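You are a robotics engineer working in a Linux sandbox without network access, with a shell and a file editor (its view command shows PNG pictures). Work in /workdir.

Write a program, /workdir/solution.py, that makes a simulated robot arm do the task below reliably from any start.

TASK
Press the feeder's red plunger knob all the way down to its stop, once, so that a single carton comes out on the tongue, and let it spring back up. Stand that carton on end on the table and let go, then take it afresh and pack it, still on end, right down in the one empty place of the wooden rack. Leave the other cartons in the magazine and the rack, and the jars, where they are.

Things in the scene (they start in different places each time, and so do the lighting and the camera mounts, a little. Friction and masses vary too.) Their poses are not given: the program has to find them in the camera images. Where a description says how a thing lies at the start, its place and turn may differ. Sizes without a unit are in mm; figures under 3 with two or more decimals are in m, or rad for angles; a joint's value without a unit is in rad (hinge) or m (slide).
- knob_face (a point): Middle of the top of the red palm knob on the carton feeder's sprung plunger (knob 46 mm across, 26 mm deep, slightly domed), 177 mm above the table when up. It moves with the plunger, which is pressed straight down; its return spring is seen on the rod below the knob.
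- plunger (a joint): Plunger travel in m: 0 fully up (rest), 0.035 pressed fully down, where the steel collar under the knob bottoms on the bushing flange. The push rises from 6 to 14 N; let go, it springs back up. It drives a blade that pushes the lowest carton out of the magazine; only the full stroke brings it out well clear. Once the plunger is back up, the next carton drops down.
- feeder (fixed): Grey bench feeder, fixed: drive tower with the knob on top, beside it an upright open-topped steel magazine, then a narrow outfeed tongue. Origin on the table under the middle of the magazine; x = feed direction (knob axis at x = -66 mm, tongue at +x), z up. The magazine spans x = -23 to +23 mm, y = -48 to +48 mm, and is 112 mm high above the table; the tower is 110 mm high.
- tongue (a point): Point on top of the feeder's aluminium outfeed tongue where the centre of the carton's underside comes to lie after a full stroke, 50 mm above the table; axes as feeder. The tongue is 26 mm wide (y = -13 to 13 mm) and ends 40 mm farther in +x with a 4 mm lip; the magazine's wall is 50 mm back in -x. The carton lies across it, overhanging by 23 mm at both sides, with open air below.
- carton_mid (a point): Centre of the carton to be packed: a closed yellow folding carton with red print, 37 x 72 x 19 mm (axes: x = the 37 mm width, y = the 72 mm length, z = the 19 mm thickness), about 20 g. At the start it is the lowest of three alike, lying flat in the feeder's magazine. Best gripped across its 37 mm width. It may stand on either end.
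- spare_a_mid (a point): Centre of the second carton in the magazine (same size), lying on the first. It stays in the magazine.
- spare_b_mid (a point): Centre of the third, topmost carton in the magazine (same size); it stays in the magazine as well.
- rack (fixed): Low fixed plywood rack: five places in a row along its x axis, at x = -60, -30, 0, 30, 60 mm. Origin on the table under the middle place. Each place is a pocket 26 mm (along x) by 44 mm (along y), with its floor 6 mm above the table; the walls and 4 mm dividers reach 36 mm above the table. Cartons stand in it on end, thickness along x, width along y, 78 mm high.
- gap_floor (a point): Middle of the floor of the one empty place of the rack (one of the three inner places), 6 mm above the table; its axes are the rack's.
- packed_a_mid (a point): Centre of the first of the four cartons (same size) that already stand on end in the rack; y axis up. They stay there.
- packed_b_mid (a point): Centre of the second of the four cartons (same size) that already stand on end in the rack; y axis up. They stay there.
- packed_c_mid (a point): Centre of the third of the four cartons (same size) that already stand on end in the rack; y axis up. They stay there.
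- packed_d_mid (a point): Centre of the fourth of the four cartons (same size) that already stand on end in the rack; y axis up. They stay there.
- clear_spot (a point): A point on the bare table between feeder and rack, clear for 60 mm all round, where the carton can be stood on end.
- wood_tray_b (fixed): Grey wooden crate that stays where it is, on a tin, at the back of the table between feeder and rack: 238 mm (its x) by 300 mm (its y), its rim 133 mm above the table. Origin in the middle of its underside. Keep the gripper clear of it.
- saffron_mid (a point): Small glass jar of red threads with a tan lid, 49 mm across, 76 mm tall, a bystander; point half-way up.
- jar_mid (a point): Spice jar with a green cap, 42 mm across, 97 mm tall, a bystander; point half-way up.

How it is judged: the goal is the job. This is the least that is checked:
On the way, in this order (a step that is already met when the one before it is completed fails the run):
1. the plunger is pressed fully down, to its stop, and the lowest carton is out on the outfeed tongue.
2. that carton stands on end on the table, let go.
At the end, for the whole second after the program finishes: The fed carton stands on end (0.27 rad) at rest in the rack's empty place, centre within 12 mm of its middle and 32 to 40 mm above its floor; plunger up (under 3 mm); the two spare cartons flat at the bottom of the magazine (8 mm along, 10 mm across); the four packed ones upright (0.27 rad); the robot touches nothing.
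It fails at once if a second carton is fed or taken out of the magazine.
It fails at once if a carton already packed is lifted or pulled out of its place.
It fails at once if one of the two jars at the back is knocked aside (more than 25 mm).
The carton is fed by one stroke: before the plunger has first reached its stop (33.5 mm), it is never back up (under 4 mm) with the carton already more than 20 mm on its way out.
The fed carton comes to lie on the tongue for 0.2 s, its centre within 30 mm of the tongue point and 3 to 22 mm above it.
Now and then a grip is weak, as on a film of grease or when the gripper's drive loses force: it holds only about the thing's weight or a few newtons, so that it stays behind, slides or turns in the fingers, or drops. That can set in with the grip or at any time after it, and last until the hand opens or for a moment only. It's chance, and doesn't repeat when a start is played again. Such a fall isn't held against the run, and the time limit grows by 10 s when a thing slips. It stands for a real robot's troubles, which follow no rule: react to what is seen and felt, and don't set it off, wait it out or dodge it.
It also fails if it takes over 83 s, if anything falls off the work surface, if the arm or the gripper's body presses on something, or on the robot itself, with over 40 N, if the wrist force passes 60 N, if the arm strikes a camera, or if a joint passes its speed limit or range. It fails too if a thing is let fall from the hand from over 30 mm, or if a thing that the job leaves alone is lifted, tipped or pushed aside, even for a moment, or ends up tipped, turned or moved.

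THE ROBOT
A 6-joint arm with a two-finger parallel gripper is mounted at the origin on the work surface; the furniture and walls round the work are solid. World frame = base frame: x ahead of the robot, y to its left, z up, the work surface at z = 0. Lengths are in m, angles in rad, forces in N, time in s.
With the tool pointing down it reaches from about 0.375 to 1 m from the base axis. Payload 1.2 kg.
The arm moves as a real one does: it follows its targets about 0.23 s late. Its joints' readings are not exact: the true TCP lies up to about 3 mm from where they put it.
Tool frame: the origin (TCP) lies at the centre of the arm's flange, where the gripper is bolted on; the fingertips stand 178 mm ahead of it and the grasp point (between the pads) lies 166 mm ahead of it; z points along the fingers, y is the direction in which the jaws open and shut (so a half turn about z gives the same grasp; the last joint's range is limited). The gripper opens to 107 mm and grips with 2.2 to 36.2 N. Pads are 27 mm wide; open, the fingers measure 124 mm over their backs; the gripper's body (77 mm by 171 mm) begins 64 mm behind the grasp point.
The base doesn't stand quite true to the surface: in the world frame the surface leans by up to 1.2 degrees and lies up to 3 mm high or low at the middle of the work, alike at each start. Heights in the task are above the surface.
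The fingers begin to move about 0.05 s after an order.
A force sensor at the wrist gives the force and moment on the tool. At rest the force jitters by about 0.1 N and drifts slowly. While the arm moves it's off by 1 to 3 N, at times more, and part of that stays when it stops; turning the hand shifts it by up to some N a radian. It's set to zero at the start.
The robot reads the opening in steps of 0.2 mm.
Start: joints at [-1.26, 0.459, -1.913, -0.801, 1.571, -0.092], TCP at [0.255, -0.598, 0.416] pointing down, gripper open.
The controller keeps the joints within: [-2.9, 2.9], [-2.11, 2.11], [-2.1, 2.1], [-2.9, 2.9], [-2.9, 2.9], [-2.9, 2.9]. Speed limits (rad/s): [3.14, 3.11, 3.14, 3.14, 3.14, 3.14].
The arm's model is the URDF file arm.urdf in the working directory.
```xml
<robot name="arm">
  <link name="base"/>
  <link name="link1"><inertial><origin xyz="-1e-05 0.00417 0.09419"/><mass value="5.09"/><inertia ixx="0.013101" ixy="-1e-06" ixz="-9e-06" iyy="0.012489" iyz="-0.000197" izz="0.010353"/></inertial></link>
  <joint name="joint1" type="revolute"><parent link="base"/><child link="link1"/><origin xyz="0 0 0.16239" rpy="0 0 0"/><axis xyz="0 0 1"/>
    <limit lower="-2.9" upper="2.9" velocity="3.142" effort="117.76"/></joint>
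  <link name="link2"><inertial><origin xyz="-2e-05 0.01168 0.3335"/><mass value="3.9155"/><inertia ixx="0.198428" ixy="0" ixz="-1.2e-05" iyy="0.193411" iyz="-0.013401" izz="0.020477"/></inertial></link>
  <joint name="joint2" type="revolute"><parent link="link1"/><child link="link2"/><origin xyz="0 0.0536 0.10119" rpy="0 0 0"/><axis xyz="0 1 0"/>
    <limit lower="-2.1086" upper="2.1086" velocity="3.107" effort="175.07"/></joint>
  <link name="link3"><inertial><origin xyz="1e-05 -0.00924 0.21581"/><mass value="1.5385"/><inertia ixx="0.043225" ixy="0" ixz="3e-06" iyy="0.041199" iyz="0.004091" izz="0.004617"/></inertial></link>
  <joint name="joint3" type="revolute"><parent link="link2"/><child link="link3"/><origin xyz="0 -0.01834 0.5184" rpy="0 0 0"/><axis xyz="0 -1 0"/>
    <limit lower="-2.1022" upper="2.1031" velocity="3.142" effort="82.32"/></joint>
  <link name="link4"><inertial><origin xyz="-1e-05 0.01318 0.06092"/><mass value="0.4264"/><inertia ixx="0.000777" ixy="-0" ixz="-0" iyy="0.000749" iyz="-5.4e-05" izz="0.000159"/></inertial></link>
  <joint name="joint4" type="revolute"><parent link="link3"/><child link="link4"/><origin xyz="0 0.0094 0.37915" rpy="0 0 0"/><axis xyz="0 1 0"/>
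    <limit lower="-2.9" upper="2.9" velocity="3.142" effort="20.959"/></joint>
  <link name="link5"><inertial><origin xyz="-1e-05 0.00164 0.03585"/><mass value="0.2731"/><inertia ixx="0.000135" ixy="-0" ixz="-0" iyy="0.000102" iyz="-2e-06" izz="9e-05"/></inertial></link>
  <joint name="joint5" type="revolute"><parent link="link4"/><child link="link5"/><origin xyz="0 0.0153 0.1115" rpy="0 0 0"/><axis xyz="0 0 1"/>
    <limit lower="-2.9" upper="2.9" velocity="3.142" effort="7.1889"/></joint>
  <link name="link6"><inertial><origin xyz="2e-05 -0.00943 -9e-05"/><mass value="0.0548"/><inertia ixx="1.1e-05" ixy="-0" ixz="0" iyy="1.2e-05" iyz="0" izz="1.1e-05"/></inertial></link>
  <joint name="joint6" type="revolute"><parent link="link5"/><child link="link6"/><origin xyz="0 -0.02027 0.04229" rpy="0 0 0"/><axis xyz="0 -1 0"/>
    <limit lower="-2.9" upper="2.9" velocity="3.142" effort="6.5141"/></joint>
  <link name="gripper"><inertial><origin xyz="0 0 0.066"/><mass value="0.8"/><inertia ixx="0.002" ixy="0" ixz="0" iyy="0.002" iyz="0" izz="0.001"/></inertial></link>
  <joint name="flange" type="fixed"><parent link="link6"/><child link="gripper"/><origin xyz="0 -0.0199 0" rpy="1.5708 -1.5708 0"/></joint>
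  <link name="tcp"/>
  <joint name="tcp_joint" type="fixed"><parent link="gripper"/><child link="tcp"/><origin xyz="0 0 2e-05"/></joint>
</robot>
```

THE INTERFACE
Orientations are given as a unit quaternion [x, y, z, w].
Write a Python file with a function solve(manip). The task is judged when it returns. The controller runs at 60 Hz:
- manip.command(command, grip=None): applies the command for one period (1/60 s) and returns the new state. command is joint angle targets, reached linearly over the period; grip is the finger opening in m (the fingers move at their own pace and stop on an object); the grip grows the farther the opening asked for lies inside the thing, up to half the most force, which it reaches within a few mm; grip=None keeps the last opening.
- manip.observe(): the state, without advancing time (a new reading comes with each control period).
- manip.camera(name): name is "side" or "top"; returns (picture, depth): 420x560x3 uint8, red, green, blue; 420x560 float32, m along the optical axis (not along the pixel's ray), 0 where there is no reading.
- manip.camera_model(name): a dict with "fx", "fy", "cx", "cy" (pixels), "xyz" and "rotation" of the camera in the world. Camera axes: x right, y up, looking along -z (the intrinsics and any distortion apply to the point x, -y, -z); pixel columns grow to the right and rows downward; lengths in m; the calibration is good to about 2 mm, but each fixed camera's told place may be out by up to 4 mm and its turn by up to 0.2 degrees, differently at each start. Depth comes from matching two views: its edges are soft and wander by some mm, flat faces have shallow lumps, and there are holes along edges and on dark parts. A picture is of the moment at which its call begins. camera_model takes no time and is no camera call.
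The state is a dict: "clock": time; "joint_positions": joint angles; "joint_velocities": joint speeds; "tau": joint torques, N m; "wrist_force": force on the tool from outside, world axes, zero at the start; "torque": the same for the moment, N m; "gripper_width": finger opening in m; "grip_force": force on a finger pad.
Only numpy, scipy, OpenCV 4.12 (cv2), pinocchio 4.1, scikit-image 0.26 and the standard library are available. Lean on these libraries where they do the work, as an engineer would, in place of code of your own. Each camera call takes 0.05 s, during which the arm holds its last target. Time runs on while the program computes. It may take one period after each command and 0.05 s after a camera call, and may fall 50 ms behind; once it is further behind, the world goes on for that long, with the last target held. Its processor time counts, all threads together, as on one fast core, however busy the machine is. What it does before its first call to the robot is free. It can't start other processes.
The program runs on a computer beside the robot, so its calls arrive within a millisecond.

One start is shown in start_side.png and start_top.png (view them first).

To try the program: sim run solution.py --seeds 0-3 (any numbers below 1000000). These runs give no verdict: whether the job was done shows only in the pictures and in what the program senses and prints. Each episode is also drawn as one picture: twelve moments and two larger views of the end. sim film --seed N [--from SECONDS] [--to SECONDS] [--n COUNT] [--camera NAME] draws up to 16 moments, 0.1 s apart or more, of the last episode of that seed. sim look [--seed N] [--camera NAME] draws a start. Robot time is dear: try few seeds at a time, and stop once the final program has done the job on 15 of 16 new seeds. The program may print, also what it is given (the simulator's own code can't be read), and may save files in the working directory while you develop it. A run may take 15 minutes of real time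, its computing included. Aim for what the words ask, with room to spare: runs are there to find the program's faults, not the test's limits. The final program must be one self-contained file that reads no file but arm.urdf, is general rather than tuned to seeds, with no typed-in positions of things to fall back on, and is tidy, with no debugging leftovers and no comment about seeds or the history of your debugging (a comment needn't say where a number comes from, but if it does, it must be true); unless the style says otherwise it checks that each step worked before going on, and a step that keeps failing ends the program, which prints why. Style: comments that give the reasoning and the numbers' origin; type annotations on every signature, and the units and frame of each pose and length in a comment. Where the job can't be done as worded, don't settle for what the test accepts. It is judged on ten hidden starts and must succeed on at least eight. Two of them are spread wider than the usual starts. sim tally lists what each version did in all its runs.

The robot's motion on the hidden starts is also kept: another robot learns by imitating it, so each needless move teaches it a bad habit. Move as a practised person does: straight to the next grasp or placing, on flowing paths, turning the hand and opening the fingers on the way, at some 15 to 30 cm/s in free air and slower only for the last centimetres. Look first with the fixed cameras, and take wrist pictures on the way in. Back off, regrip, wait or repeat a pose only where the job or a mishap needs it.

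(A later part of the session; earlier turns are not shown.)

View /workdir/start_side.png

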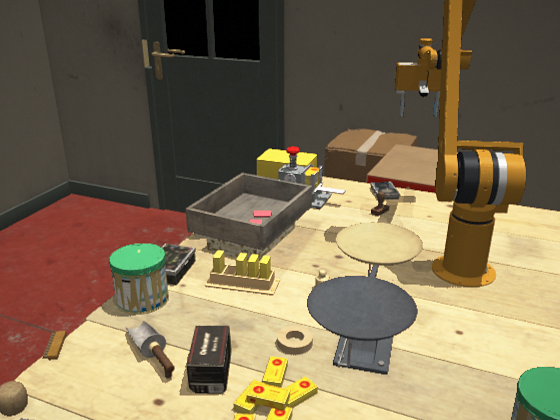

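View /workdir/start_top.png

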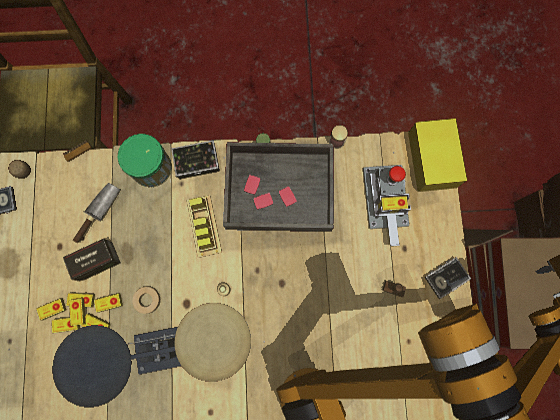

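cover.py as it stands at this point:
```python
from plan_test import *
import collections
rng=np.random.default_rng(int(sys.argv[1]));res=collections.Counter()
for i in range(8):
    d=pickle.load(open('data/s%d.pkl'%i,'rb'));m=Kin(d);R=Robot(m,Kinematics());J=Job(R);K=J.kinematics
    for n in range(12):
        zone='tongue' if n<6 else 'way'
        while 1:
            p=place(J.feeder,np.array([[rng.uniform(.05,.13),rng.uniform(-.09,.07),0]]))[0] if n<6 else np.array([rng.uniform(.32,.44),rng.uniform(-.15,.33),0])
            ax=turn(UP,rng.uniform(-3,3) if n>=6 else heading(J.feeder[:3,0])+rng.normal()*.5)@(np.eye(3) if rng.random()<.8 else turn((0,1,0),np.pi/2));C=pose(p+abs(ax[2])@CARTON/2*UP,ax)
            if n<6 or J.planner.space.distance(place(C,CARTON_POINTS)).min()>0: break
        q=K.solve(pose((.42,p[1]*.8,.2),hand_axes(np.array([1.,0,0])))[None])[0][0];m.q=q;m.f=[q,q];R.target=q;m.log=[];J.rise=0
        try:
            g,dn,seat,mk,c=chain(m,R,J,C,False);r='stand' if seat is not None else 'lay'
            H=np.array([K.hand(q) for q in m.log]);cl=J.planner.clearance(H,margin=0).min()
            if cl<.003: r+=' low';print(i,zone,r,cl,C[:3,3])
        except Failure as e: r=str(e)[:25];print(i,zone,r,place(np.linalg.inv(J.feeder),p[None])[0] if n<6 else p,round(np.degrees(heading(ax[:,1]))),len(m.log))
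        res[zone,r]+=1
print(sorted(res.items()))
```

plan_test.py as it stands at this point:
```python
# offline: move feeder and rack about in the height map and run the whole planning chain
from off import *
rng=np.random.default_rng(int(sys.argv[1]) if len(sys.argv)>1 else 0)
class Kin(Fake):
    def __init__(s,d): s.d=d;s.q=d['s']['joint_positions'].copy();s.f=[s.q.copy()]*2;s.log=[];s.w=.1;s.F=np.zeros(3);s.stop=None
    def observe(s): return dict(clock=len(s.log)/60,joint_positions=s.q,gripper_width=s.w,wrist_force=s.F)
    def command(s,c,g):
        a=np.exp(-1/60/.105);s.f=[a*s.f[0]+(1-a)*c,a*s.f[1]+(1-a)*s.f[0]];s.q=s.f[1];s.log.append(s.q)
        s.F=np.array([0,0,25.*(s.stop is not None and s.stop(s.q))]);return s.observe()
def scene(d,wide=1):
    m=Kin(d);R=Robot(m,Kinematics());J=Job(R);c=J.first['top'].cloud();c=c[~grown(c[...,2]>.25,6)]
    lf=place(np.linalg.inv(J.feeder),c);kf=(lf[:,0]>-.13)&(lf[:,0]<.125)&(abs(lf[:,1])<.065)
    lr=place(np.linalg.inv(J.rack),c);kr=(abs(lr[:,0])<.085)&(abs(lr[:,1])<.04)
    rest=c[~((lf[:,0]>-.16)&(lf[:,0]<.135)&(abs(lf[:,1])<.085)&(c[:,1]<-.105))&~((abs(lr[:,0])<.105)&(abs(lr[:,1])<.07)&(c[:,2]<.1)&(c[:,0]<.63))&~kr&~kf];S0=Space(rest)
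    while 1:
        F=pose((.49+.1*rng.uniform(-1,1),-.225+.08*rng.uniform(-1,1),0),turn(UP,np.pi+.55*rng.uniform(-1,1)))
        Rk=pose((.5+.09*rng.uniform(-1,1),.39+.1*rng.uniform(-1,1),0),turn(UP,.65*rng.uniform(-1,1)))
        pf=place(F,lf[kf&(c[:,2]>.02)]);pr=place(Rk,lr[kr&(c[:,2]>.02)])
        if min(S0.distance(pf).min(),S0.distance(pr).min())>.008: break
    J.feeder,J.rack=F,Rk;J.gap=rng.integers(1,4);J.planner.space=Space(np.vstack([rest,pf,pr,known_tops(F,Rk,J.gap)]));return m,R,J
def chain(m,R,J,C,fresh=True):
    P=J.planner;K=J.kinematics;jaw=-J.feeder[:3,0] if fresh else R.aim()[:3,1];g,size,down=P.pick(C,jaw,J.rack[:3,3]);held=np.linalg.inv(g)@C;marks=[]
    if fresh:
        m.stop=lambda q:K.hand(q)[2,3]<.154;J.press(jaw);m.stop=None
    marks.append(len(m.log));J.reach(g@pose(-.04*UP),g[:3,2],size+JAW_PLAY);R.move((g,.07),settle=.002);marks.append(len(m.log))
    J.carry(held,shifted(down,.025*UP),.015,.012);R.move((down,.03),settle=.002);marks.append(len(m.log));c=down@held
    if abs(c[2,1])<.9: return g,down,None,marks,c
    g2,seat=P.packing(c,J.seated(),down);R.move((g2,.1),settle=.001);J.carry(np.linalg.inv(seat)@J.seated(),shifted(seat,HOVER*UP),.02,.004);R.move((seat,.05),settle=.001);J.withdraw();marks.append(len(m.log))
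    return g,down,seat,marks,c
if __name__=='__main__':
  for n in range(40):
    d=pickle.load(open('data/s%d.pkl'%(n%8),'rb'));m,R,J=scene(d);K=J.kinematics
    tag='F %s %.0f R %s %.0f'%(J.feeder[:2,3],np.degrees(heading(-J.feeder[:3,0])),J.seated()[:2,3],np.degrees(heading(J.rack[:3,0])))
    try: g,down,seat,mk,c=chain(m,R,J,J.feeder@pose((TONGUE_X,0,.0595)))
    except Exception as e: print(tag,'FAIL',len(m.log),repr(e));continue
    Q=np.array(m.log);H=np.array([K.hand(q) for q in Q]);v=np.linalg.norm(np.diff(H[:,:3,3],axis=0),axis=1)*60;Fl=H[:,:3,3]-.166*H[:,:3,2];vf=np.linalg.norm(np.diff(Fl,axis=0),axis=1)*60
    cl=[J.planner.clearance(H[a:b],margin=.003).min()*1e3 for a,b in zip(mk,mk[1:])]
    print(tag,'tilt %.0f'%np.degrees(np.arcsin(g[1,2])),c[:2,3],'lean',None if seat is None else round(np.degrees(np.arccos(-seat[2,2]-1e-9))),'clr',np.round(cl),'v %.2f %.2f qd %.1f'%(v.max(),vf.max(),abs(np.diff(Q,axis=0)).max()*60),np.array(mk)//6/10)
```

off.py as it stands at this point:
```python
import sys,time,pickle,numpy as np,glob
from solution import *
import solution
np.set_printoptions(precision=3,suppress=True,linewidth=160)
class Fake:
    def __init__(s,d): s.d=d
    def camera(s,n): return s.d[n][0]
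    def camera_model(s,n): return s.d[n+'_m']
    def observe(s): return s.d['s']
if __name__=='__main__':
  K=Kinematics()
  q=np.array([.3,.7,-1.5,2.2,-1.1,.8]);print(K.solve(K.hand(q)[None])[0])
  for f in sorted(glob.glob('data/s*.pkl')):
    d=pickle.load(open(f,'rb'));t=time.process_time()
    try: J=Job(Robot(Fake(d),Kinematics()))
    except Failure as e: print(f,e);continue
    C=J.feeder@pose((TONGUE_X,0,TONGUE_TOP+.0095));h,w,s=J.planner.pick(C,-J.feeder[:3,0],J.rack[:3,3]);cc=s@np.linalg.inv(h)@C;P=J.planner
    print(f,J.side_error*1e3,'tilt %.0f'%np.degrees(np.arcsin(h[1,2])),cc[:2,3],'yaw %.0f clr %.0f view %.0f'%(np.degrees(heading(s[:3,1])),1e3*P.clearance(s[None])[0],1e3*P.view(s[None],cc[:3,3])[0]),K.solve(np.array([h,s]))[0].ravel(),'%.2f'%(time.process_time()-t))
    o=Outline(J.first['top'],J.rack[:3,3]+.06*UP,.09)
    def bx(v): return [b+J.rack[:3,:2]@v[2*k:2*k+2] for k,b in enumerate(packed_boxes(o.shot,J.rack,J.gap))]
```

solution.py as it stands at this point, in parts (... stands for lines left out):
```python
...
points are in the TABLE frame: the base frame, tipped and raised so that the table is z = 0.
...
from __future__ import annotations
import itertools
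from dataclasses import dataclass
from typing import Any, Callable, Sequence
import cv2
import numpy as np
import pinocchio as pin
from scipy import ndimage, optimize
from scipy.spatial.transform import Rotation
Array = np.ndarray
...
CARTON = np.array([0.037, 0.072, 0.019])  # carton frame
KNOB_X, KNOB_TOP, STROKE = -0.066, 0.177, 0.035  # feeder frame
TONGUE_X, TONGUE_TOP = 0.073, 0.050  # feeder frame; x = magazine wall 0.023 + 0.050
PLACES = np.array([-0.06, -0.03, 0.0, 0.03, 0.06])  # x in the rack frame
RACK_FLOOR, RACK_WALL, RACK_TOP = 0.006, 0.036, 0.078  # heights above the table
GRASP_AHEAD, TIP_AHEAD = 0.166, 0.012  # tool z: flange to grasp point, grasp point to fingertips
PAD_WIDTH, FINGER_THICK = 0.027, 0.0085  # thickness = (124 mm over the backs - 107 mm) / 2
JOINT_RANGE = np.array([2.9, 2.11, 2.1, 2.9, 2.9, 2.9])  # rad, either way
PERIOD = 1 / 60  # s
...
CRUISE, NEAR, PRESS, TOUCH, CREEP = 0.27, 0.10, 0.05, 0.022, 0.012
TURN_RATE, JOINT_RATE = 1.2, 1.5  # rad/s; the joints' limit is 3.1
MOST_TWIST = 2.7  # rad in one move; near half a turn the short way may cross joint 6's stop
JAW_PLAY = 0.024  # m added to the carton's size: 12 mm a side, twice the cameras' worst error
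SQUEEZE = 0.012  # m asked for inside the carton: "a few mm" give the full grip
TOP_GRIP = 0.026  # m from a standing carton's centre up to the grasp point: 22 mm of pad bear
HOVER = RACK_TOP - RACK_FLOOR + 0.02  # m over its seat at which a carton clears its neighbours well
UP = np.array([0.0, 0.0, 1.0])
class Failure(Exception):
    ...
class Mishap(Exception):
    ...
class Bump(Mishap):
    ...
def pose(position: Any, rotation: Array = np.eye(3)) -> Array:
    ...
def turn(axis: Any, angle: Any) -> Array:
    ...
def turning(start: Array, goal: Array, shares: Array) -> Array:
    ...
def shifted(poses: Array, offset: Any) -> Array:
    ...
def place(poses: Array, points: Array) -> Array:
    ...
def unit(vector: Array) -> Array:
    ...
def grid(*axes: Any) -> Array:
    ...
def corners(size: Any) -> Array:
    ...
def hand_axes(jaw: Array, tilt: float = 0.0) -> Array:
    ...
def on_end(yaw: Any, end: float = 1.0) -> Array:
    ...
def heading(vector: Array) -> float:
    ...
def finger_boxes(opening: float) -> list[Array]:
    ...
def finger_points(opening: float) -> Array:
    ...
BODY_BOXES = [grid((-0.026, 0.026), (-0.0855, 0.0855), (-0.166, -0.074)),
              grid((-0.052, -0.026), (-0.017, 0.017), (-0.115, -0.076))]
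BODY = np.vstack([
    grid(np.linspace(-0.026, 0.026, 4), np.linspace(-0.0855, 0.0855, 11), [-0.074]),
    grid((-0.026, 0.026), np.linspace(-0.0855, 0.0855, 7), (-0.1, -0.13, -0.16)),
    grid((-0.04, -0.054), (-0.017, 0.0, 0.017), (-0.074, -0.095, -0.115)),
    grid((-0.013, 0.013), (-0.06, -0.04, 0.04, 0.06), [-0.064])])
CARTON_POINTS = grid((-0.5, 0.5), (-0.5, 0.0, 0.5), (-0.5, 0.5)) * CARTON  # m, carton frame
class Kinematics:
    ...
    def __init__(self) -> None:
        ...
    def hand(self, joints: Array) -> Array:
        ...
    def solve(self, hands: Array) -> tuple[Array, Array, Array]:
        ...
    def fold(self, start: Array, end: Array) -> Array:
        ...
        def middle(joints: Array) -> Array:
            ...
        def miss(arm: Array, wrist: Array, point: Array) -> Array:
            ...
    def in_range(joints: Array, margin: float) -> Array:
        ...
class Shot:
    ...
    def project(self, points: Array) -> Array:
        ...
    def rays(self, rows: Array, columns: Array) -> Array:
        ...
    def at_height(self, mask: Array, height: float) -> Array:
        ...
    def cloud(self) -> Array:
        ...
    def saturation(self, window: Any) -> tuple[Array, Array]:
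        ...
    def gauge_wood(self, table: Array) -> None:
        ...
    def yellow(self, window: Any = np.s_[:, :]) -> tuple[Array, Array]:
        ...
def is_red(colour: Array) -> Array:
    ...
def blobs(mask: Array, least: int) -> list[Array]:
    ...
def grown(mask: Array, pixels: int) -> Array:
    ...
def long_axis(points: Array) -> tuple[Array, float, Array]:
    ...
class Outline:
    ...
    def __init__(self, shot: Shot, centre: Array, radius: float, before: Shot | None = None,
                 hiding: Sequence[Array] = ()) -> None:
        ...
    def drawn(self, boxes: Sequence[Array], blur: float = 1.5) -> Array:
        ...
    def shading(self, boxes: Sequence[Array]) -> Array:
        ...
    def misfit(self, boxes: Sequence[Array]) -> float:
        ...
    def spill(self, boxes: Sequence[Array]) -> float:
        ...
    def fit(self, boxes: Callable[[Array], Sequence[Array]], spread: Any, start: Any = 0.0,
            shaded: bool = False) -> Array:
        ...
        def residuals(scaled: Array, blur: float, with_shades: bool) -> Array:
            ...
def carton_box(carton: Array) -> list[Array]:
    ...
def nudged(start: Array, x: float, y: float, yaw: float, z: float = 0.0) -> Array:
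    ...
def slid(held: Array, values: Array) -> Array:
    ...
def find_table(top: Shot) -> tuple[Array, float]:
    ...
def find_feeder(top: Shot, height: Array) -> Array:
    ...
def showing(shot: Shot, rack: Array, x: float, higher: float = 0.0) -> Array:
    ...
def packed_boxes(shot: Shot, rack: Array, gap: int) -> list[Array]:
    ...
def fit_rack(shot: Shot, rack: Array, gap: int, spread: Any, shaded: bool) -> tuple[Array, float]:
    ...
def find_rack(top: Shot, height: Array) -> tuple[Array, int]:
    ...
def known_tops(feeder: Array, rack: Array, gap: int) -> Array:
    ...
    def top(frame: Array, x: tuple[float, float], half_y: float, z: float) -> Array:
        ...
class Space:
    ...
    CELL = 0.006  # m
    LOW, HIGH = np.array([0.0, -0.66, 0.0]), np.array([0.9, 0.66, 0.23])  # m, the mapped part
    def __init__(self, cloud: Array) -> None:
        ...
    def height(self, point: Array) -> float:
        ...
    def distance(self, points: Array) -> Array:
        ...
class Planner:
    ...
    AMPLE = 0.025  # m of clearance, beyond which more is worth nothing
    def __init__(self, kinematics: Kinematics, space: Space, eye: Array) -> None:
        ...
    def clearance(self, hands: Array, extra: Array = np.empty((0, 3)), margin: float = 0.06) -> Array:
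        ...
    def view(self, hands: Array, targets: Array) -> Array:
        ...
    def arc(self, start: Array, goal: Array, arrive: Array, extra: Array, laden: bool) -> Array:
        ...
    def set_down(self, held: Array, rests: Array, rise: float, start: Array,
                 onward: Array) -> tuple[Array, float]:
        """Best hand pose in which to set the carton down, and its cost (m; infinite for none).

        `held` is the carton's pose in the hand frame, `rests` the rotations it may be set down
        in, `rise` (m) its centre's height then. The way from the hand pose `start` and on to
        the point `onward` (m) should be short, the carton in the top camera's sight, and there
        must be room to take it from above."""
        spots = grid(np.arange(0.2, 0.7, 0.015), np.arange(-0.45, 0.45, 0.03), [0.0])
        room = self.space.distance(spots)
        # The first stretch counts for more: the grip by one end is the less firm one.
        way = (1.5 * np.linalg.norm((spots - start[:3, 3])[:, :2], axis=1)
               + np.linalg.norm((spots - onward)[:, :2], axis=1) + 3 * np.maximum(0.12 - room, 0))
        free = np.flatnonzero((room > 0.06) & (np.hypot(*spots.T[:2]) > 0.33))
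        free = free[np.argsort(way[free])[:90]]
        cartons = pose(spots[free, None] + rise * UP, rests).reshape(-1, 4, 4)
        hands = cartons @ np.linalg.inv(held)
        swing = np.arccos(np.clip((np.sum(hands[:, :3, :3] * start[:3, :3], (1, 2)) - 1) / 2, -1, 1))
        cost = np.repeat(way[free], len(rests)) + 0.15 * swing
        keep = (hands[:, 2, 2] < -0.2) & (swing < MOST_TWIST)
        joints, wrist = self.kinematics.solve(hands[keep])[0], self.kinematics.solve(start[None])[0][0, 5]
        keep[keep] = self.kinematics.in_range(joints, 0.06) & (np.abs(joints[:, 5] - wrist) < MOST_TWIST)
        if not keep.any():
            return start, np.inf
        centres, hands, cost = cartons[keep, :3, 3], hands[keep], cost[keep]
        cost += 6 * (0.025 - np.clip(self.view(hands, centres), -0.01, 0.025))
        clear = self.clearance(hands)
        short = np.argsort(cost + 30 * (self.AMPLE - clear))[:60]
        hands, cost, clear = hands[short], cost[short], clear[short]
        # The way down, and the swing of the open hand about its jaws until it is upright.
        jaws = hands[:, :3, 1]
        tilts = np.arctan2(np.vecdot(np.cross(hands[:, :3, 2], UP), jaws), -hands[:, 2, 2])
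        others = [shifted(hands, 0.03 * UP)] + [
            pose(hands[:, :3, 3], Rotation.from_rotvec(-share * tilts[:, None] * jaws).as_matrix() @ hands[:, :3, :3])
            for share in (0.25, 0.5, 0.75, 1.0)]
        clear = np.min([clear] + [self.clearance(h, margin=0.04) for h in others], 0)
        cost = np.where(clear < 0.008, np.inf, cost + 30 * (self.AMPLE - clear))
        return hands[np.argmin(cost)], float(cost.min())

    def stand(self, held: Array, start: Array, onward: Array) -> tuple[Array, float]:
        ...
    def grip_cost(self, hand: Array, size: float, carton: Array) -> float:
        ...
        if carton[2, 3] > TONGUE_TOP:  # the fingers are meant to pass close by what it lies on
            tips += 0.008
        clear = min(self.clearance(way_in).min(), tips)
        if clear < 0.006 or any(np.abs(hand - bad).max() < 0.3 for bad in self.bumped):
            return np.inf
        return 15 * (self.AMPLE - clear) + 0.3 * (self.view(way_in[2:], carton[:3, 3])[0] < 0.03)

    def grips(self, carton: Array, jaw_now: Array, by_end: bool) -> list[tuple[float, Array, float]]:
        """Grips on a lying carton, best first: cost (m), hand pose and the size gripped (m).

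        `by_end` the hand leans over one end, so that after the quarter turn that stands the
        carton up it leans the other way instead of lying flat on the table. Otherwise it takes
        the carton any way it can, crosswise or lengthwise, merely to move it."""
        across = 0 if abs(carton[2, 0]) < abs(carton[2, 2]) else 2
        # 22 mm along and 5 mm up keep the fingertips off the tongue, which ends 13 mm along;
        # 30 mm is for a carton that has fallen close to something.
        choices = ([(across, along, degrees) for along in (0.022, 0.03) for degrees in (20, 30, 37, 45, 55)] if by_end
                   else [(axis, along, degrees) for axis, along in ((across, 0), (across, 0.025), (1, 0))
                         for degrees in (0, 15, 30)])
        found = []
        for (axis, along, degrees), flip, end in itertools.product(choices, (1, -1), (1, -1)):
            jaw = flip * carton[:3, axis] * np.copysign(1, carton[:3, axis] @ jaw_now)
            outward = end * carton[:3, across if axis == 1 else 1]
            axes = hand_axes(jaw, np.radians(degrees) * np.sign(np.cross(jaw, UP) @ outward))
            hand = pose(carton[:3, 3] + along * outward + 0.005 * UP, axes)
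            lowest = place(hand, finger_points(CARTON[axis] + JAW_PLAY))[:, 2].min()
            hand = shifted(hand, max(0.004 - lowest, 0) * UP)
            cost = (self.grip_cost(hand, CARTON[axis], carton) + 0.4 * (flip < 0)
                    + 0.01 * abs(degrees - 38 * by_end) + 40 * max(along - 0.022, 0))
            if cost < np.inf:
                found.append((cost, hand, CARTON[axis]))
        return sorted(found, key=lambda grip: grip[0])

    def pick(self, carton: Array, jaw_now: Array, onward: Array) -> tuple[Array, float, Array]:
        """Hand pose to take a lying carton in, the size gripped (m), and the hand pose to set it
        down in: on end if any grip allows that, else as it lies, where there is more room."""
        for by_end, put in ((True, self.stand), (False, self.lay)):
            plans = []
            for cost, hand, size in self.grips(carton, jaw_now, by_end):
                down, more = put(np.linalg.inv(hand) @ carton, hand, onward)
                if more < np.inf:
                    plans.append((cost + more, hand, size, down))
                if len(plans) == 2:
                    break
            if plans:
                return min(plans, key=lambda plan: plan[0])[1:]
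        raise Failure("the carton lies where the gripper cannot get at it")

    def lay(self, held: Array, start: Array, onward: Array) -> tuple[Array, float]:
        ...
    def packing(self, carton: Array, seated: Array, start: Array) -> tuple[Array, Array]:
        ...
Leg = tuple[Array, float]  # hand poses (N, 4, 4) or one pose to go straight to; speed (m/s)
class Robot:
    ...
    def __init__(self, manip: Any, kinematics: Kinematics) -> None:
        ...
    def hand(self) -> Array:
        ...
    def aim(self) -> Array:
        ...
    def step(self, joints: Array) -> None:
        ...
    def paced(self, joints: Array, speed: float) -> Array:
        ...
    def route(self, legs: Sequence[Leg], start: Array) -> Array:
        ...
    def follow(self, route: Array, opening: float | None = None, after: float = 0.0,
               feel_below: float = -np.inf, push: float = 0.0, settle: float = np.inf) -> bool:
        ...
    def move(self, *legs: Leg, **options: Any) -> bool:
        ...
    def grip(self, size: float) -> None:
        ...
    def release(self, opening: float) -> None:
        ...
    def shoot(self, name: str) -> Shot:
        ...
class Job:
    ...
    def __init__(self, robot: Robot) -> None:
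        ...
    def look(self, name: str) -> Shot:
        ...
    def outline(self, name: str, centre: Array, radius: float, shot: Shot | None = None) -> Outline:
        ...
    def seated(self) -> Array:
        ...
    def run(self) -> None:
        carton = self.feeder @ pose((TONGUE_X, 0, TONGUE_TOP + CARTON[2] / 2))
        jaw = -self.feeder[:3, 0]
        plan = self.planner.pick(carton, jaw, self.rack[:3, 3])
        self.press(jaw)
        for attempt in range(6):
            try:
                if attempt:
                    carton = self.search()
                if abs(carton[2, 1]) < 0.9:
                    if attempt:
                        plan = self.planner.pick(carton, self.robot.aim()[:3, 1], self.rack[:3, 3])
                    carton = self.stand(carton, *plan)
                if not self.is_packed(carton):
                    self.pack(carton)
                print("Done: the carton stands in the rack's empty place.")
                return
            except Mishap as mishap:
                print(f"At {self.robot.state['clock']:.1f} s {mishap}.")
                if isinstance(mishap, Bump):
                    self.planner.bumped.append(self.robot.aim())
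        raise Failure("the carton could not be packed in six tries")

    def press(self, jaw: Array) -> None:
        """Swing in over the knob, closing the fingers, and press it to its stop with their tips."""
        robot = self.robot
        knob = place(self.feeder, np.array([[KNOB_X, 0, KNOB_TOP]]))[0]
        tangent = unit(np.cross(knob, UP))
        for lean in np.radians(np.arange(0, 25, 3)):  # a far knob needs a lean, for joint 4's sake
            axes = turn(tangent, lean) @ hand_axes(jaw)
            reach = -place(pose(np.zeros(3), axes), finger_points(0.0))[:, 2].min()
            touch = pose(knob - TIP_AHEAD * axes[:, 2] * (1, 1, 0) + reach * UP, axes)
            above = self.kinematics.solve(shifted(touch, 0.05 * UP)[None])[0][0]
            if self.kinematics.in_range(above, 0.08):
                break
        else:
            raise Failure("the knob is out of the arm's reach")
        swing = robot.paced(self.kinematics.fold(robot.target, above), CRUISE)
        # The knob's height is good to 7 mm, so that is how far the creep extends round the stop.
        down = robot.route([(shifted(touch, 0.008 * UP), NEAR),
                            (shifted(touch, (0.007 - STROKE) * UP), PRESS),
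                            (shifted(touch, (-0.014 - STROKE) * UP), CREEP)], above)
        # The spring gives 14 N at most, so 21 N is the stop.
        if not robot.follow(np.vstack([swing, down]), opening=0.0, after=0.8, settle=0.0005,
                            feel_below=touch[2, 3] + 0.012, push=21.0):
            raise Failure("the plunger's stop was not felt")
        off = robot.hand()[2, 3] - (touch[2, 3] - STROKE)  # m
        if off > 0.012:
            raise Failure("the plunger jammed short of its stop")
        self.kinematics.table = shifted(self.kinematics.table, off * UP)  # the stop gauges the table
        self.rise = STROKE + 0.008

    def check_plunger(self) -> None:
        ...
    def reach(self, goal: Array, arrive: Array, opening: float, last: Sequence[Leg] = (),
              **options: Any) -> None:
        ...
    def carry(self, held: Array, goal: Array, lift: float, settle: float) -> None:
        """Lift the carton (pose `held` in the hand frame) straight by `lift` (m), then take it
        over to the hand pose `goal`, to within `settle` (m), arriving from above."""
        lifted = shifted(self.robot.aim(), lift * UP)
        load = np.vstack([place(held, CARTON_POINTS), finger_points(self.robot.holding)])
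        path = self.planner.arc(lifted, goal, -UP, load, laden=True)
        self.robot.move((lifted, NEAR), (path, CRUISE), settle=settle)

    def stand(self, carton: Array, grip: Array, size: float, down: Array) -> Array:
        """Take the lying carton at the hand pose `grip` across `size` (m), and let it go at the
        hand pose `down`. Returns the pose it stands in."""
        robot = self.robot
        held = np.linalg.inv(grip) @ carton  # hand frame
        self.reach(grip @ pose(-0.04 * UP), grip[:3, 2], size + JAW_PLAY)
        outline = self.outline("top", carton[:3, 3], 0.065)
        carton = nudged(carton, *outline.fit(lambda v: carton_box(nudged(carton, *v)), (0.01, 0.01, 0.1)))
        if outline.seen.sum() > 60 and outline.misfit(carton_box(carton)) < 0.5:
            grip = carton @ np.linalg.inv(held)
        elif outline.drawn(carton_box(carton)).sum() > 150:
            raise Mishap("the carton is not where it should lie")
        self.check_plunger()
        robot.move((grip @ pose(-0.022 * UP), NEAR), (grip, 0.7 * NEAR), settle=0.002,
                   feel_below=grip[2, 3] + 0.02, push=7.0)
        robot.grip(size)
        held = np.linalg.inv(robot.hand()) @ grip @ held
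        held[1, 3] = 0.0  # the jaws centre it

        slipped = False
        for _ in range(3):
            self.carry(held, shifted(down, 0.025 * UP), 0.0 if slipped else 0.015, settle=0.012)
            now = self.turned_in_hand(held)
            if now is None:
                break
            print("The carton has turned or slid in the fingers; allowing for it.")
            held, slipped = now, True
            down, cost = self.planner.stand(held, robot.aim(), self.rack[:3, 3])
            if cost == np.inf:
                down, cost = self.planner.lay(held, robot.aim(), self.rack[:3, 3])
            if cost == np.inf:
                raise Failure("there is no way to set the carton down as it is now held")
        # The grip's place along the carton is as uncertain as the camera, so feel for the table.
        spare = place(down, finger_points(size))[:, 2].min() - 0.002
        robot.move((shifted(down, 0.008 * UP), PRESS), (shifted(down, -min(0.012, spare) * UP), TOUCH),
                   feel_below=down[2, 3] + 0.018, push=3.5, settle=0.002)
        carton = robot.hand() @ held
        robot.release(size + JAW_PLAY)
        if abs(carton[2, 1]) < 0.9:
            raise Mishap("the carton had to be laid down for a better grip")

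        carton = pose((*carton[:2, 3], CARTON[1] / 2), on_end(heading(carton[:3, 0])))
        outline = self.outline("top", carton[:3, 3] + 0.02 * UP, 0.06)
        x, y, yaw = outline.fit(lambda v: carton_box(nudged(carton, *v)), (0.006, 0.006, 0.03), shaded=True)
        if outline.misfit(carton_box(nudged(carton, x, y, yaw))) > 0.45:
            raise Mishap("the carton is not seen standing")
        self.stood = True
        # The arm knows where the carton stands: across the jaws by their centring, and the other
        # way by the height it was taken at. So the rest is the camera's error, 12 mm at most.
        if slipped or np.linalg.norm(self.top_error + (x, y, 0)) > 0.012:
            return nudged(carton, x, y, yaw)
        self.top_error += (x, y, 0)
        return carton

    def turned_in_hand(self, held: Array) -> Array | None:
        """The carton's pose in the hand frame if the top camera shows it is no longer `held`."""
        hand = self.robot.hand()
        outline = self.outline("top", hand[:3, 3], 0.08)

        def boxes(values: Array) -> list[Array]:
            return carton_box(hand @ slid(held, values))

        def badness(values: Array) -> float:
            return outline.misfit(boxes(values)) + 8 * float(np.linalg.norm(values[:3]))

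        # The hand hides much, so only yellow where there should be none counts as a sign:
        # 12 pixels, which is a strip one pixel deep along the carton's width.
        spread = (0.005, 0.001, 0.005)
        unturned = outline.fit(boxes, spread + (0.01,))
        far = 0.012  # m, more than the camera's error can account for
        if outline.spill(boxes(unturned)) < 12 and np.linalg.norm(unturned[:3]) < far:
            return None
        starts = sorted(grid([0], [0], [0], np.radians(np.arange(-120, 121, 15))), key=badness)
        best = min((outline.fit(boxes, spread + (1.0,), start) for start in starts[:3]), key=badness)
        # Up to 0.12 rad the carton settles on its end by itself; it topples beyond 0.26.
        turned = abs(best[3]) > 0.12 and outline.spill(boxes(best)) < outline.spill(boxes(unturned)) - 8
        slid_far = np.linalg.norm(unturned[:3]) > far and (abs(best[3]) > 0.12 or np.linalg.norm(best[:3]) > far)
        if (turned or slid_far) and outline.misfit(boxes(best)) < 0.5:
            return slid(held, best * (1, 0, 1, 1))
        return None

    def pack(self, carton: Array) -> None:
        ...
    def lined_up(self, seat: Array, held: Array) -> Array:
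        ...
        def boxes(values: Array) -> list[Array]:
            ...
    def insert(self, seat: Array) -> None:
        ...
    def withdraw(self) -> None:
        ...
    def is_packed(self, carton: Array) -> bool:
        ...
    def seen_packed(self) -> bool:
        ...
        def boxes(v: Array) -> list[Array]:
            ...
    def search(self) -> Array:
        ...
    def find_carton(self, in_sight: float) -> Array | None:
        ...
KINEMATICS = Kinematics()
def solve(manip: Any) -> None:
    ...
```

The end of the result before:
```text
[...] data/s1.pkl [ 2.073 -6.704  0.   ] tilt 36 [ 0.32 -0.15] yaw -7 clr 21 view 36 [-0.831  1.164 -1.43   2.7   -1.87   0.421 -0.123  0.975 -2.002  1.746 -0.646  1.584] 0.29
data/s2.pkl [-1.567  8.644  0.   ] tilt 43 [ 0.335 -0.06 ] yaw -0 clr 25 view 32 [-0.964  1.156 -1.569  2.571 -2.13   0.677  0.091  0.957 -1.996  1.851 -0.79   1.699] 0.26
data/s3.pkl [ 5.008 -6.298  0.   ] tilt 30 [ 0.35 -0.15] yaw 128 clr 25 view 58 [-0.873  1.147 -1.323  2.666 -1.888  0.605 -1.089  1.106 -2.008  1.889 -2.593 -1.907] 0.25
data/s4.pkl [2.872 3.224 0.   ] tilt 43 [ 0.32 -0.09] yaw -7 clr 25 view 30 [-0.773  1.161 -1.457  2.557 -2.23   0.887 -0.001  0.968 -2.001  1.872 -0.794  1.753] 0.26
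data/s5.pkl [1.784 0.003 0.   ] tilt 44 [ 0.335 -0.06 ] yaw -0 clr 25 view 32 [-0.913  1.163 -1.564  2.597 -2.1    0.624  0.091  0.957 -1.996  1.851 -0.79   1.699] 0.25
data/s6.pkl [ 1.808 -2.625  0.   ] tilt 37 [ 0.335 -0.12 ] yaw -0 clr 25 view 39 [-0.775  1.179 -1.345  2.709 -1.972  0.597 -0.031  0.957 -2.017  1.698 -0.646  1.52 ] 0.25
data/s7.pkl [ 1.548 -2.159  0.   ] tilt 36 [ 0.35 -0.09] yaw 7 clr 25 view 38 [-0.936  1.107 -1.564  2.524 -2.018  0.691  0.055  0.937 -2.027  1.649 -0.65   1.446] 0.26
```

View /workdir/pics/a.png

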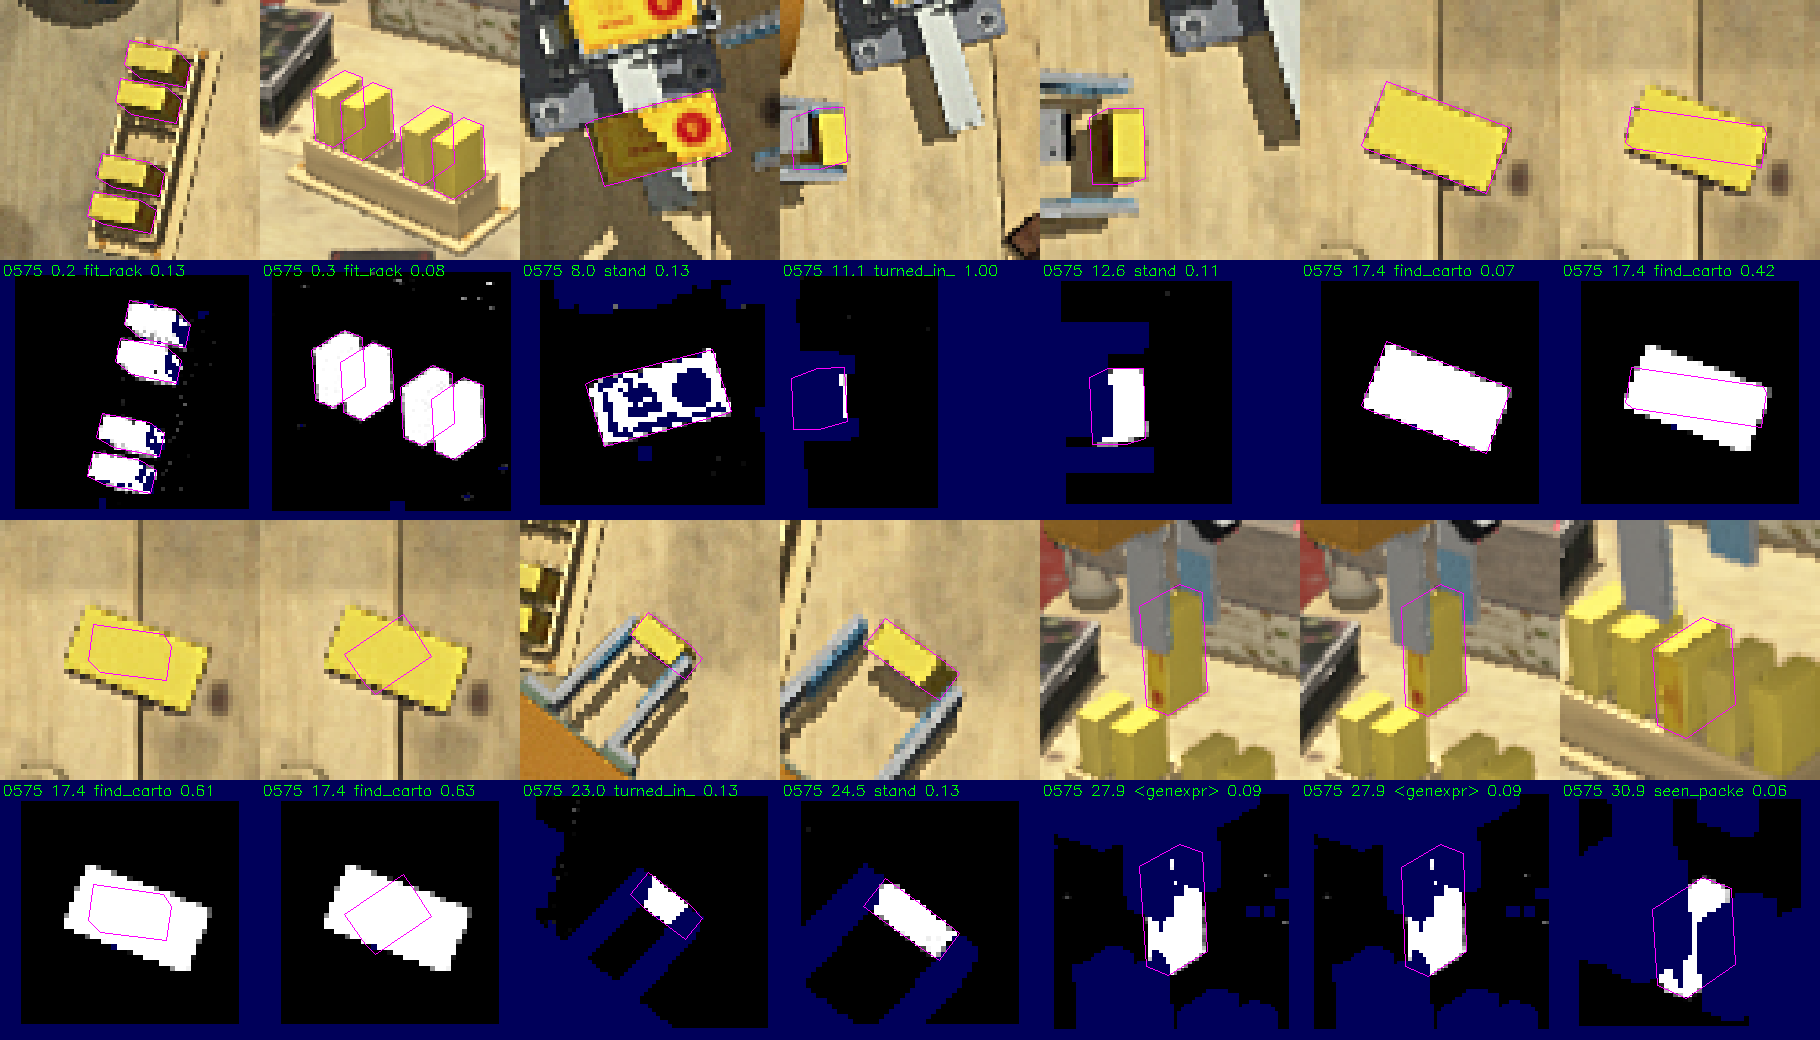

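```bash
cd /workdir; export OMP_NUM_THREADS=1; python - <<'E'
s=open('solution.py').read()
def rep(a,b):
    global s
    assert s.count(a)==1,a
    s=s.replace(a,b)
def between(a,b,new):
    global s
    assert s.count(a)==1,a
    i=s.index(a);j=s.index(b,i);s=s[:i]+new+s[j:]
rep("+ 0.15 * swing","+ 0.4 * swing")
rep("def grips(self, carton: Array, jaw_now: Array,","def grips(self, carton: Array, start: Array,")
rep('''        """Grips on a lying carton, best first: cost (m), hand pose and the size gripped (m).
''','''        """Grips on a lying carton, coming from the hand pose `start`, best first: cost (m), hand
        pose and the size gripped (m).
''')
rep("jaw = flip * carton[:3, axis] * np.copysign(1, carton[:3, axis] @ jaw_now)","jaw = flip * carton[:3, axis]")
rep('''            cost = (self.grip_cost(hand, CARTON[axis], carton) + 0.4 * (flip < 0)
                    + 0.01 * abs(degrees - 38 * by_end) + 40 * max(along - 0.022, 0))
            if cost < np.inf:
''','''            twist = np.ptp(self.kinematics.solve(np.array([start, hand]))[0][:, 5])
            if twist > MOST_TWIST:
                continue
            cost = (self.grip_cost(hand, CARTON[axis], carton) + 0.15 * twist
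                    + 0.01 * abs(degrees - 38 * by_end) + 40 * max(along - 0.022, 0))
            if cost < np.inf:
''')
rep("def pick(self, carton: Array, jaw_now: Array,","def pick(self, carton: Array, start: Array,")
rep("self.grips(carton, jaw_now, by_end)","self.grips(carton, start, by_end)")
rep('''in: on end if any grip allows that, else as it lies, where there is more room."""''','''in: on end if any grip allows that, else as it lies, where there is more room.
        The hand comes from the pose `start`, and goes on to the point `onward` (m)."""''')
rep("if len(plans) == 2:","if len(plans) == 4:")
rep('''        jaw = -self.feeder[:3, 0]
        plan = self.planner.pick(carton, jaw, self.rack[:3, 3])
        self.press(jaw)
''','''        touch = self.pressing()
        plan = self.planner.pick(carton, touch, self.rack[:3, 3])
        self.press(touch)
''')
rep("self.planner.pick(carton, self.robot.aim()[:3, 1],","self.planner.pick(carton, self.robot.aim(),")
between("    def press(self","        swing = robot.paced",'''    def pressing(self) -> Array:
        """Hand pose with the shut fingertips on the knob, the jaws already turned for the carton.
        It points straight down, or for a far knob leans outwards to keep joint 4 in range."""
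        knob = place(self.feeder, np.array([[KNOB_X, 0, KNOB_TOP]]))[0]
        for lean in np.radians(np.arange(0, 25, 3)):
            axes = turn(unit(np.cross(knob, UP)), lean) @ hand_axes(-self.feeder[:3, 0])
            reach = -(finger_points(0.0) @ axes[2]).min()
            touch = pose(knob - TIP_AHEAD * axes[:, 2] * (1, 1, 0) + reach * UP, axes)
            if self.planner.clearance(shifted(touch, 0.05 * UP)[None], margin=0.08)[0] > 0:
                return touch
        raise Failure("the knob is out of the arm's reach")

    def press(self, touch: Array) -> None:
        """Swing in to the hand pose `touch`, closing the fingers, and press on down to the stop."""
        robot = self.robot
        above = self.kinematics.solve(shifted(touch, 0.05 * UP)[None])[0][0]
''')
between("    def stand(self, carton","    def turned_in_hand(",'''    def take(self, carton: Array, grip: Array, size: float) -> Array:
        """Grip the carton lying at this pose, at the hand pose `grip`, across `size` (m).
        Returns the carton's pose in the hand frame."""
        robot = self.robot
        self.reach(grip @ pose(-0.04 * UP), grip[:3, 2], size + JAW_PLAY)
        outline = self.outline("top", carton[:3, 3], 0.065)
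        seen = nudged(carton, *outline.fit(lambda v: carton_box(nudged(carton, *v)), (0.01, 0.01, 0.1)))
        if outline.seen.sum() > 60 and outline.misfit(carton_box(seen)) < 0.5:
            grip, carton = seen @ np.linalg.inv(carton) @ grip, seen
        elif outline.drawn(carton_box(carton)).sum() > 120:  # else it is hidden: the grip will tell
            raise Mishap("the carton is not where it should lie")
        self.check_plunger()
        robot.move((grip @ pose(-0.022 * UP), NEAR), (grip, 0.7 * NEAR), settle=0.002,
                   feel_below=grip[2, 3] + 0.03, push=7.0)
        robot.grip(size)
        held = np.linalg.inv(robot.hand()) @ carton
        held[1, 3] = 0.0  # the jaws centre it
        return held

    def stand(self, held: Array, down: Array) -> Array:
        """Set the carton (pose `held` in the hand frame) on the table at the hand pose `down`,
        and let go. Returns the pose it stands in."""
        robot, size, slipped = self.robot, self.robot.holding, False
        self.carry(held, shifted(down, 0.025 * UP), 0.015, settle=0.012)
        for _ in range(2):
            now = self.turned_in_hand(held)
            if now is None:
                break
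            print("The carton has turned or slid in the fingers; allowing for it.")
            held, slipped = now, True
            down, cost = self.planner.stand(held, robot.aim(), self.rack[:3, 3])
            if cost == np.inf:
                down, cost = self.planner.lay(held, robot.aim(), self.rack[:3, 3])
            if cost == np.inf:
                raise Failure("there is no way to set the carton down as it is now held")
            self.carry(held, shifted(down, 0.025 * UP), 0.0, settle=0.012)
        # The grip's place along the carton is as uncertain as the camera, so feel for the table.
        spare = place(down, finger_points(size))[:, 2].min() - 0.002
        robot.move((shifted(down, 0.008 * UP), PRESS), (shifted(down, -min(0.012, spare) * UP), TOUCH),
                   feel_below=down[2, 3] + 0.018, push=3.5, settle=0.002)
        carton = robot.hand() @ held
        if abs(carton[2, 1]) < 0.9:
            robot.release(min(size + JAW_PLAY, 0.1))
            raise Mishap("the carton had to be laid down for a better grip")

        carton = pose((*carton[:2, 3], CARTON[1] / 2), on_end(heading(carton[:3, 0])))
        jaw = robot.hand()[:3, 1]
        while_held = self.outline("top", carton[:3, 3] + 0.02 * UP, 0.06)
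        robot.release(size + JAW_PLAY)
        let_go = self.outline("top", carton[:3, 3] + 0.02 * UP, 0.06)

        def boxes(shift: Array) -> list[Array]:
            return carton_box(nudged(carton, *shift, 0.0))

        before, after = (o.fit(boxes, (0.006, 0.006), shaded=True) for o in (while_held, let_go))
        if let_go.misfit(boxes(after)) > 0.45:
            raise Mishap("the carton is not seen standing")
        self.stood = True
        # The arm knows where the carton stands: across the jaws by their centring, and the other
        # way by the height it was taken at. So what the picture adds is the camera's error, 12 mm
        # at most. The fingers hide the first while they hold it; let go, it may rock in the second.
        steady = before if while_held.misfit(boxes(before)) < 0.45 else after
        error = np.append(steady + ((after - steady) @ jaw[:2]) * jaw[:2], 0.0)
        if slipped or np.linalg.norm(self.top_error + error) > 0.012:
            return shifted(carton, error)
        self.top_error += error
        return carton

''')
rep("carton = self.stand(carton, *plan)","carton = self.stand(self.take(carton, grip, size), down)")
rep("        plan = self.planner.pick(carton, touch","        grip, size, down = self.planner.pick(carton, touch")
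rep("plan = self.planner.pick(carton, self.robot","grip, size, down = self.planner.pick(carton, self.robot")
open('solution.py','w').write(s)
s=open('plan_test.py').read()
rep("jaw=-J.feeder[:3,0] if fresh else R.aim()[:3,1]","jaw=J.pressing() if fresh else R.aim()")
rep("    g2,seat=P","    if size<.03: return g,down,g,marks,c\n    g2,seat=P")
open('plan_test.py','w').write(s)
s=open('off.py').read()
rep("pick(C,-J.feeder[:3,0],","pick(C,J.pressing(),")
open('off.py','w').write(s)
E
(for i in 1 2 3; do python plan_test.py $i > p$i.txt & done; python cover.py 0 | grep -v "lies where"; wait); cat p[123].txt | grep -E "FAIL|clr \[[^]]*(-| [0-9]\.)|clr \[[0-9]\." ; python off.py | cut -c1-200; cut -d']' -f3-5 p1.txt
```

```text
F [ 0.538 -0.201] 7 R [0.387 0.369] 14 tilt -37 [ 0.335 -0.09 ] lean 0 clr [ 9. 14. 25.] v 0.27 0.33 qd 1.1 [ 5.8  8.6 11.7 18.7]
F [ 0.46  -0.228] -26 R [0.479 0.472] 5 tilt -40 [ 0.335 -0.06 ] lean 0 clr [ 5. 10. 24.] v 0.27 0.37 qd 1.2 [ 5.6  8.3 11.2 18.4]
F [ 0.508 -0.196] 20 R [0.479 0.403] -33 tilt -34 [ 0.32 -0.09] lean 0 clr [ 7. 12. 25.] v 0.27 0.34 qd 1.3 [ 5.8  8.5 11.5 18.6]
[[ 0.3  0.7 -1.5  2.2 -1.1  0.8]]
data/s0.pkl [-9.051  7.397  0.   ] tilt 43 [ 0.335 -0.03 ] yaw 7 clr 25 view 32 [-0.869  1.16  -1.49   2.564 -2.203  0.822  0.184  0.941 -2.024  1.8   -0.787  1.645] 0.34
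data/s1.pkl [ 2.073 -6.704  0.   ] tilt 36 [ 0.32 -0.15] yaw -7 clr 21 view 36 [-0.831  1.164 -1.43   2.7   -1.87   0.421 -0.123  0.975 -2.002  1.746 -0.646  1.584] 0.31
data/s2.pkl [-1.567  8.644  0.   ] tilt -43 [ 0.335 -0.06 ] yaw -23 clr 24 view 46 [-0.264  0.952 -1.798  1.939 -0.786  1.539 -0.8    1.042 -2.016  2.031 -2.278  1.023] 0.30
data/s3.pkl [ 5.008 -6.298  0.   ] tilt -37 [ 0.32 -0.12] yaw -23 clr 25 view 57 [-0.443  0.834 -1.81   1.741 -1.004  1.007 -0.986  1.163 -1.928  2.26  -2.294  0.728] 0.28
data/s4.pkl [2.872 3.224 0.   ] tilt 43 [ 0.32 -0.09] yaw -7 clr 25 view 30 [-0.773  1.161 -1.457  2.557 -2.23   0.887 -0.001  0.968 -2.001  1.872 -0.794  1.753] 0.28
data/s5.pkl [1.784 0.003 0.   ] tilt 44 [ 0.335 -0.06 ] yaw -0 clr 25 view 32 [-0.913  1.163 -1.564  2.597 -2.1    0.624  0.091  0.957 -1.996  1.851 -0.79   1.699] 0.27
data/s6.pkl [ 1.808 -2.625  0.   ] tilt 37 [ 0.335 -0.12 ] yaw -0 clr 25 view 39 [-0.775  1.179 -1.345  2.709 -1.972  0.597 -0.031  0.957 -2.017  1.698 -0.646  1.52 ] 0.29
data/s7.pkl [ 1.548 -2.159  0.   ] tilt 36 [ 0.35 -0.09] yaw 7 clr 25 view 38 [-0.936  1.107 -1.564  2.524 -2.018  0.691  0.055  0.937 -2.027  1.649 -0.65   1.446] 0.29
 -7 tilt 44 [ 0.335 -0.03 ] lean 0 clr [14. 14. 25.] v 0.27 0.37 qd 1.2 [ 5.7  8.4 11.4 18.1
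 34 tilt 43 [ 0.335 -0.03 ] lean 0 clr [14. 14. 25.] v 0.27 0.37 qd 1.2 [ 5.7  8.3 11.4 18.4
 1 tilt 36 [ 0.335 -0.15 ] lean 0 clr [15. 15. 25.] v 0.27 0.34 qd 1.2 [ 5.7  8.3 11.3 18.9
 24 tilt 30 [ 0.32 -0.21] lean 0 clr [15. 15. 21.] v 0.27 0.35 qd 1.2 [ 5.7  8.4 11.5 19. 
 -33 tilt -35 [ 0.335 -0.12 ] lean 0 clr [15. 15. 25.] v 0.27 0.34 qd 1.3 [ 5.8  8.5 11.6 19. 
 -8 tilt 36 [ 0.335 -0.12 ] lean 0 clr [16. 16. 22.] v 0.27 0.33 qd 1.3 [ 5.6  8.4 11.4 18.7
 17 tilt 45 [ 0.335 -0.06 ] lean 8 clr [14. 14. 25.] v 0.27 0.36 qd 1.2 [ 5.7  8.4 11.5 18.6
 -14 tilt 33 [ 0.35 -0.09] lean 0 clr [16. 16. 24.] v 0.27 0.32 qd 1.2 [ 5.6  8.3 11.3 18.2
 26 tilt -38 [ 0.335 -0.12 ] lean 0 clr [14. 14. 25.] v 0.27 0.34 qd 1.5 [ 5.8  8.6 11.7 18.7
 -8 tilt -36 [ 0.35 -0.15] lean 0 clr [15. 16. 25.] v 0.27 0.31 qd 1.1 [ 5.8  8.5 11.5 18.7
 11 tilt -31 [ 0.41 -0.21] lean 0 clr [16. 16. 25.] v 0.27 0.32 qd 1.4 [ 5.9  8.5 11.5 19.1
 10 tilt -34 [ 0.395 -0.21 ] lean 8 clr [15. 15. 25.] v 0.27 0.32 qd 1.2 [ 5.9  8.5 11.5 19.4
 -27 tilt 41 [ 0.335 -0.03 ] lean 0 clr [14. 10. 25.] v 0.27 0.37 qd 1.2 [ 5.6  8.3 11.3 18.1
 34 tilt 37 [ 0.335 -0.12 ] lean 0 clr [15. 15. 22.] v 0.27 0.35 qd 1.3 [ 5.7  8.3 11.2 18.7
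 -16 tilt -37 [ 0.335 -0.09 ] lean 0 clr [16. 16. 25.] v 0.27 0.34 qd 1.2 [ 5.7  8.4 11.4 18.3
 14 tilt -37 [ 0.335 -0.09 ] lean 0 clr [ 9. 14. 25.] v 0.27 0.33 qd 1.1 [ 5.8  8.6 11.7 18.7
 -6 tilt -38 [ 0.35 -0.09] lean 0 clr [12. 12. 25.] v 0.25 0.37 qd 1.2 [ 5.6  8.2 11.2 18. 
 -12 tilt 36 [ 0.335 -0.15 ] lean 0 clr [16. 16. 25.] v 0.27 0.32 qd 1.2 [ 5.7  8.4 11.4 18.6
 -35 tilt 33 [ 0.35 -0.03] lean 0 clr [15. 15. 22.] v 0.27 0.34 qd 1.2 [ 5.6  8.4 11.6 18.6
 -0 tilt 36 [ 0.335 -0.12 ] lean 0 clr [15. 15. 24.] v 0.27 0.34 qd 1.3 [ 5.6  8.3 11.3 18.7
 -33 tilt -26 [ 0.35 -0.09] lean 0 clr [15. 15. 24.] v 0.27 0.32 qd 1.3 [ 5.9  8.6 11.8 19.2
 11 tilt 43 [ 0.335 -0.06 ] lean 8 clr [12. 12. 25.] v 0.27 0.35 qd 1.2 [ 5.6  8.5 11.5 18.6
 1 tilt -35 [ 0.32 -0.09] lean 8 clr [15. 15. 25.] v 0.27 0.34 qd 1.4 [ 5.8  8.5 11.5 19.1
 -34 tilt 37 [ 0.35 -0.09] lean 0 clr [13. 15. 24.] v 0.27 0.33 qd 1.3 [ 5.7  8.4 11.5 18.7
 -30 tilt -37 [ 0.32 -0.09] lean 0 clr [16. 15. 25.] v 0.27 0.34 qd 1.1 [ 5.7  8.4 11.3 18.3
 23 tilt -31 [ 0.335 -0.18 ] lean 0 clr [16. 16. 24.] v 0.27 0.34 qd 1.4 [ 5.9  8.5 11.5 18.7
 -7 tilt 42 [ 0.335 -0.03 ] lean 0 clr [14. 10. 25.] v 0.27 0.37 qd 1.2 [ 5.6  8.3 11.4 18.1
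 -22 tilt -37 [ 0.38 -0.21] lean 0 clr [16. 16. 25.] v 0.27 0.30 qd 1.1 [ 5.8  8.4 11.4 18.5
 -8 tilt 44 [ 0.335 -0.03 ] lean 0 clr [12. 12. 25.] v 0.27 0.36 qd 1.2 [ 5.7  8.5 11.5 18.1
 11 tilt 37 [ 0.335 -0.12 ] lean 0 clr [16. 16. 22.] v 0.27 0.35 qd 1.3 [ 5.7  8.3 11.3 18.7
 -6 tilt 41 [ 0.335 -0.06 ] lean 8 clr [14. 14. 25.] v 0.27 0.35 qd 1.2 [ 5.6  8.3 11.4 18.4
 -36 tilt -27 [ 0.35 -0.09] lean 0 clr [12. 12. 25.] v 0.27 0.32 qd 1.3 [ 5.8  8.4 11.6 18.7
 2 tilt 38 [0.35 0.03] lean 0 clr [10. 10. 24.] v 0.27 0.36 qd 1.2 [ 5.6  8.5 11.7 18. 
 14 tilt 44 [ 0.335 -0.09 ] lean 0 clr [12. 12. 25.] v 0.27 0.37 qd 1.2 [ 5.6  8.3 11.3 18.3
 17 tilt -36 [ 0.335 -0.09 ] lean 0 clr [15. 15. 25.] v 0.27 0.34 qd 1.2 [ 5.8  8.5 11.5 18.6
 19 tilt 35 [ 0.335 -0.12 ] lean 0 clr [15. 15. 24.] v 0.27 0.33 qd 1.2 [ 5.6  8.3 11.3 18.8
 -21 tilt 44 [0.335 0.03 ] lean 0 clr [12. 12. 24.] v 0.27 0.36 qd 1.2 [ 5.7  8.5 11.5 18.1
 1 tilt -39 [ 0.335 -0.12 ] lean 0 clr [14. 14. 25.] v 0.27 0.36 qd 1.2 [ 5.6  8.4 11.4 18.7
 27 tilt 44 [ 0.335 -0.03 ] lean 0 clr [12. 12. 25.] v 0.27 0.36 qd 1.2 [ 5.7  8.5 11.5 18.3
 -12 tilt -37 [ 0.365 -0.18 ] lean 0 clr [15. 15. 24.] v 0.27 0.32 qd 1.1 [ 5.7  8.3 11.3 18.9
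```

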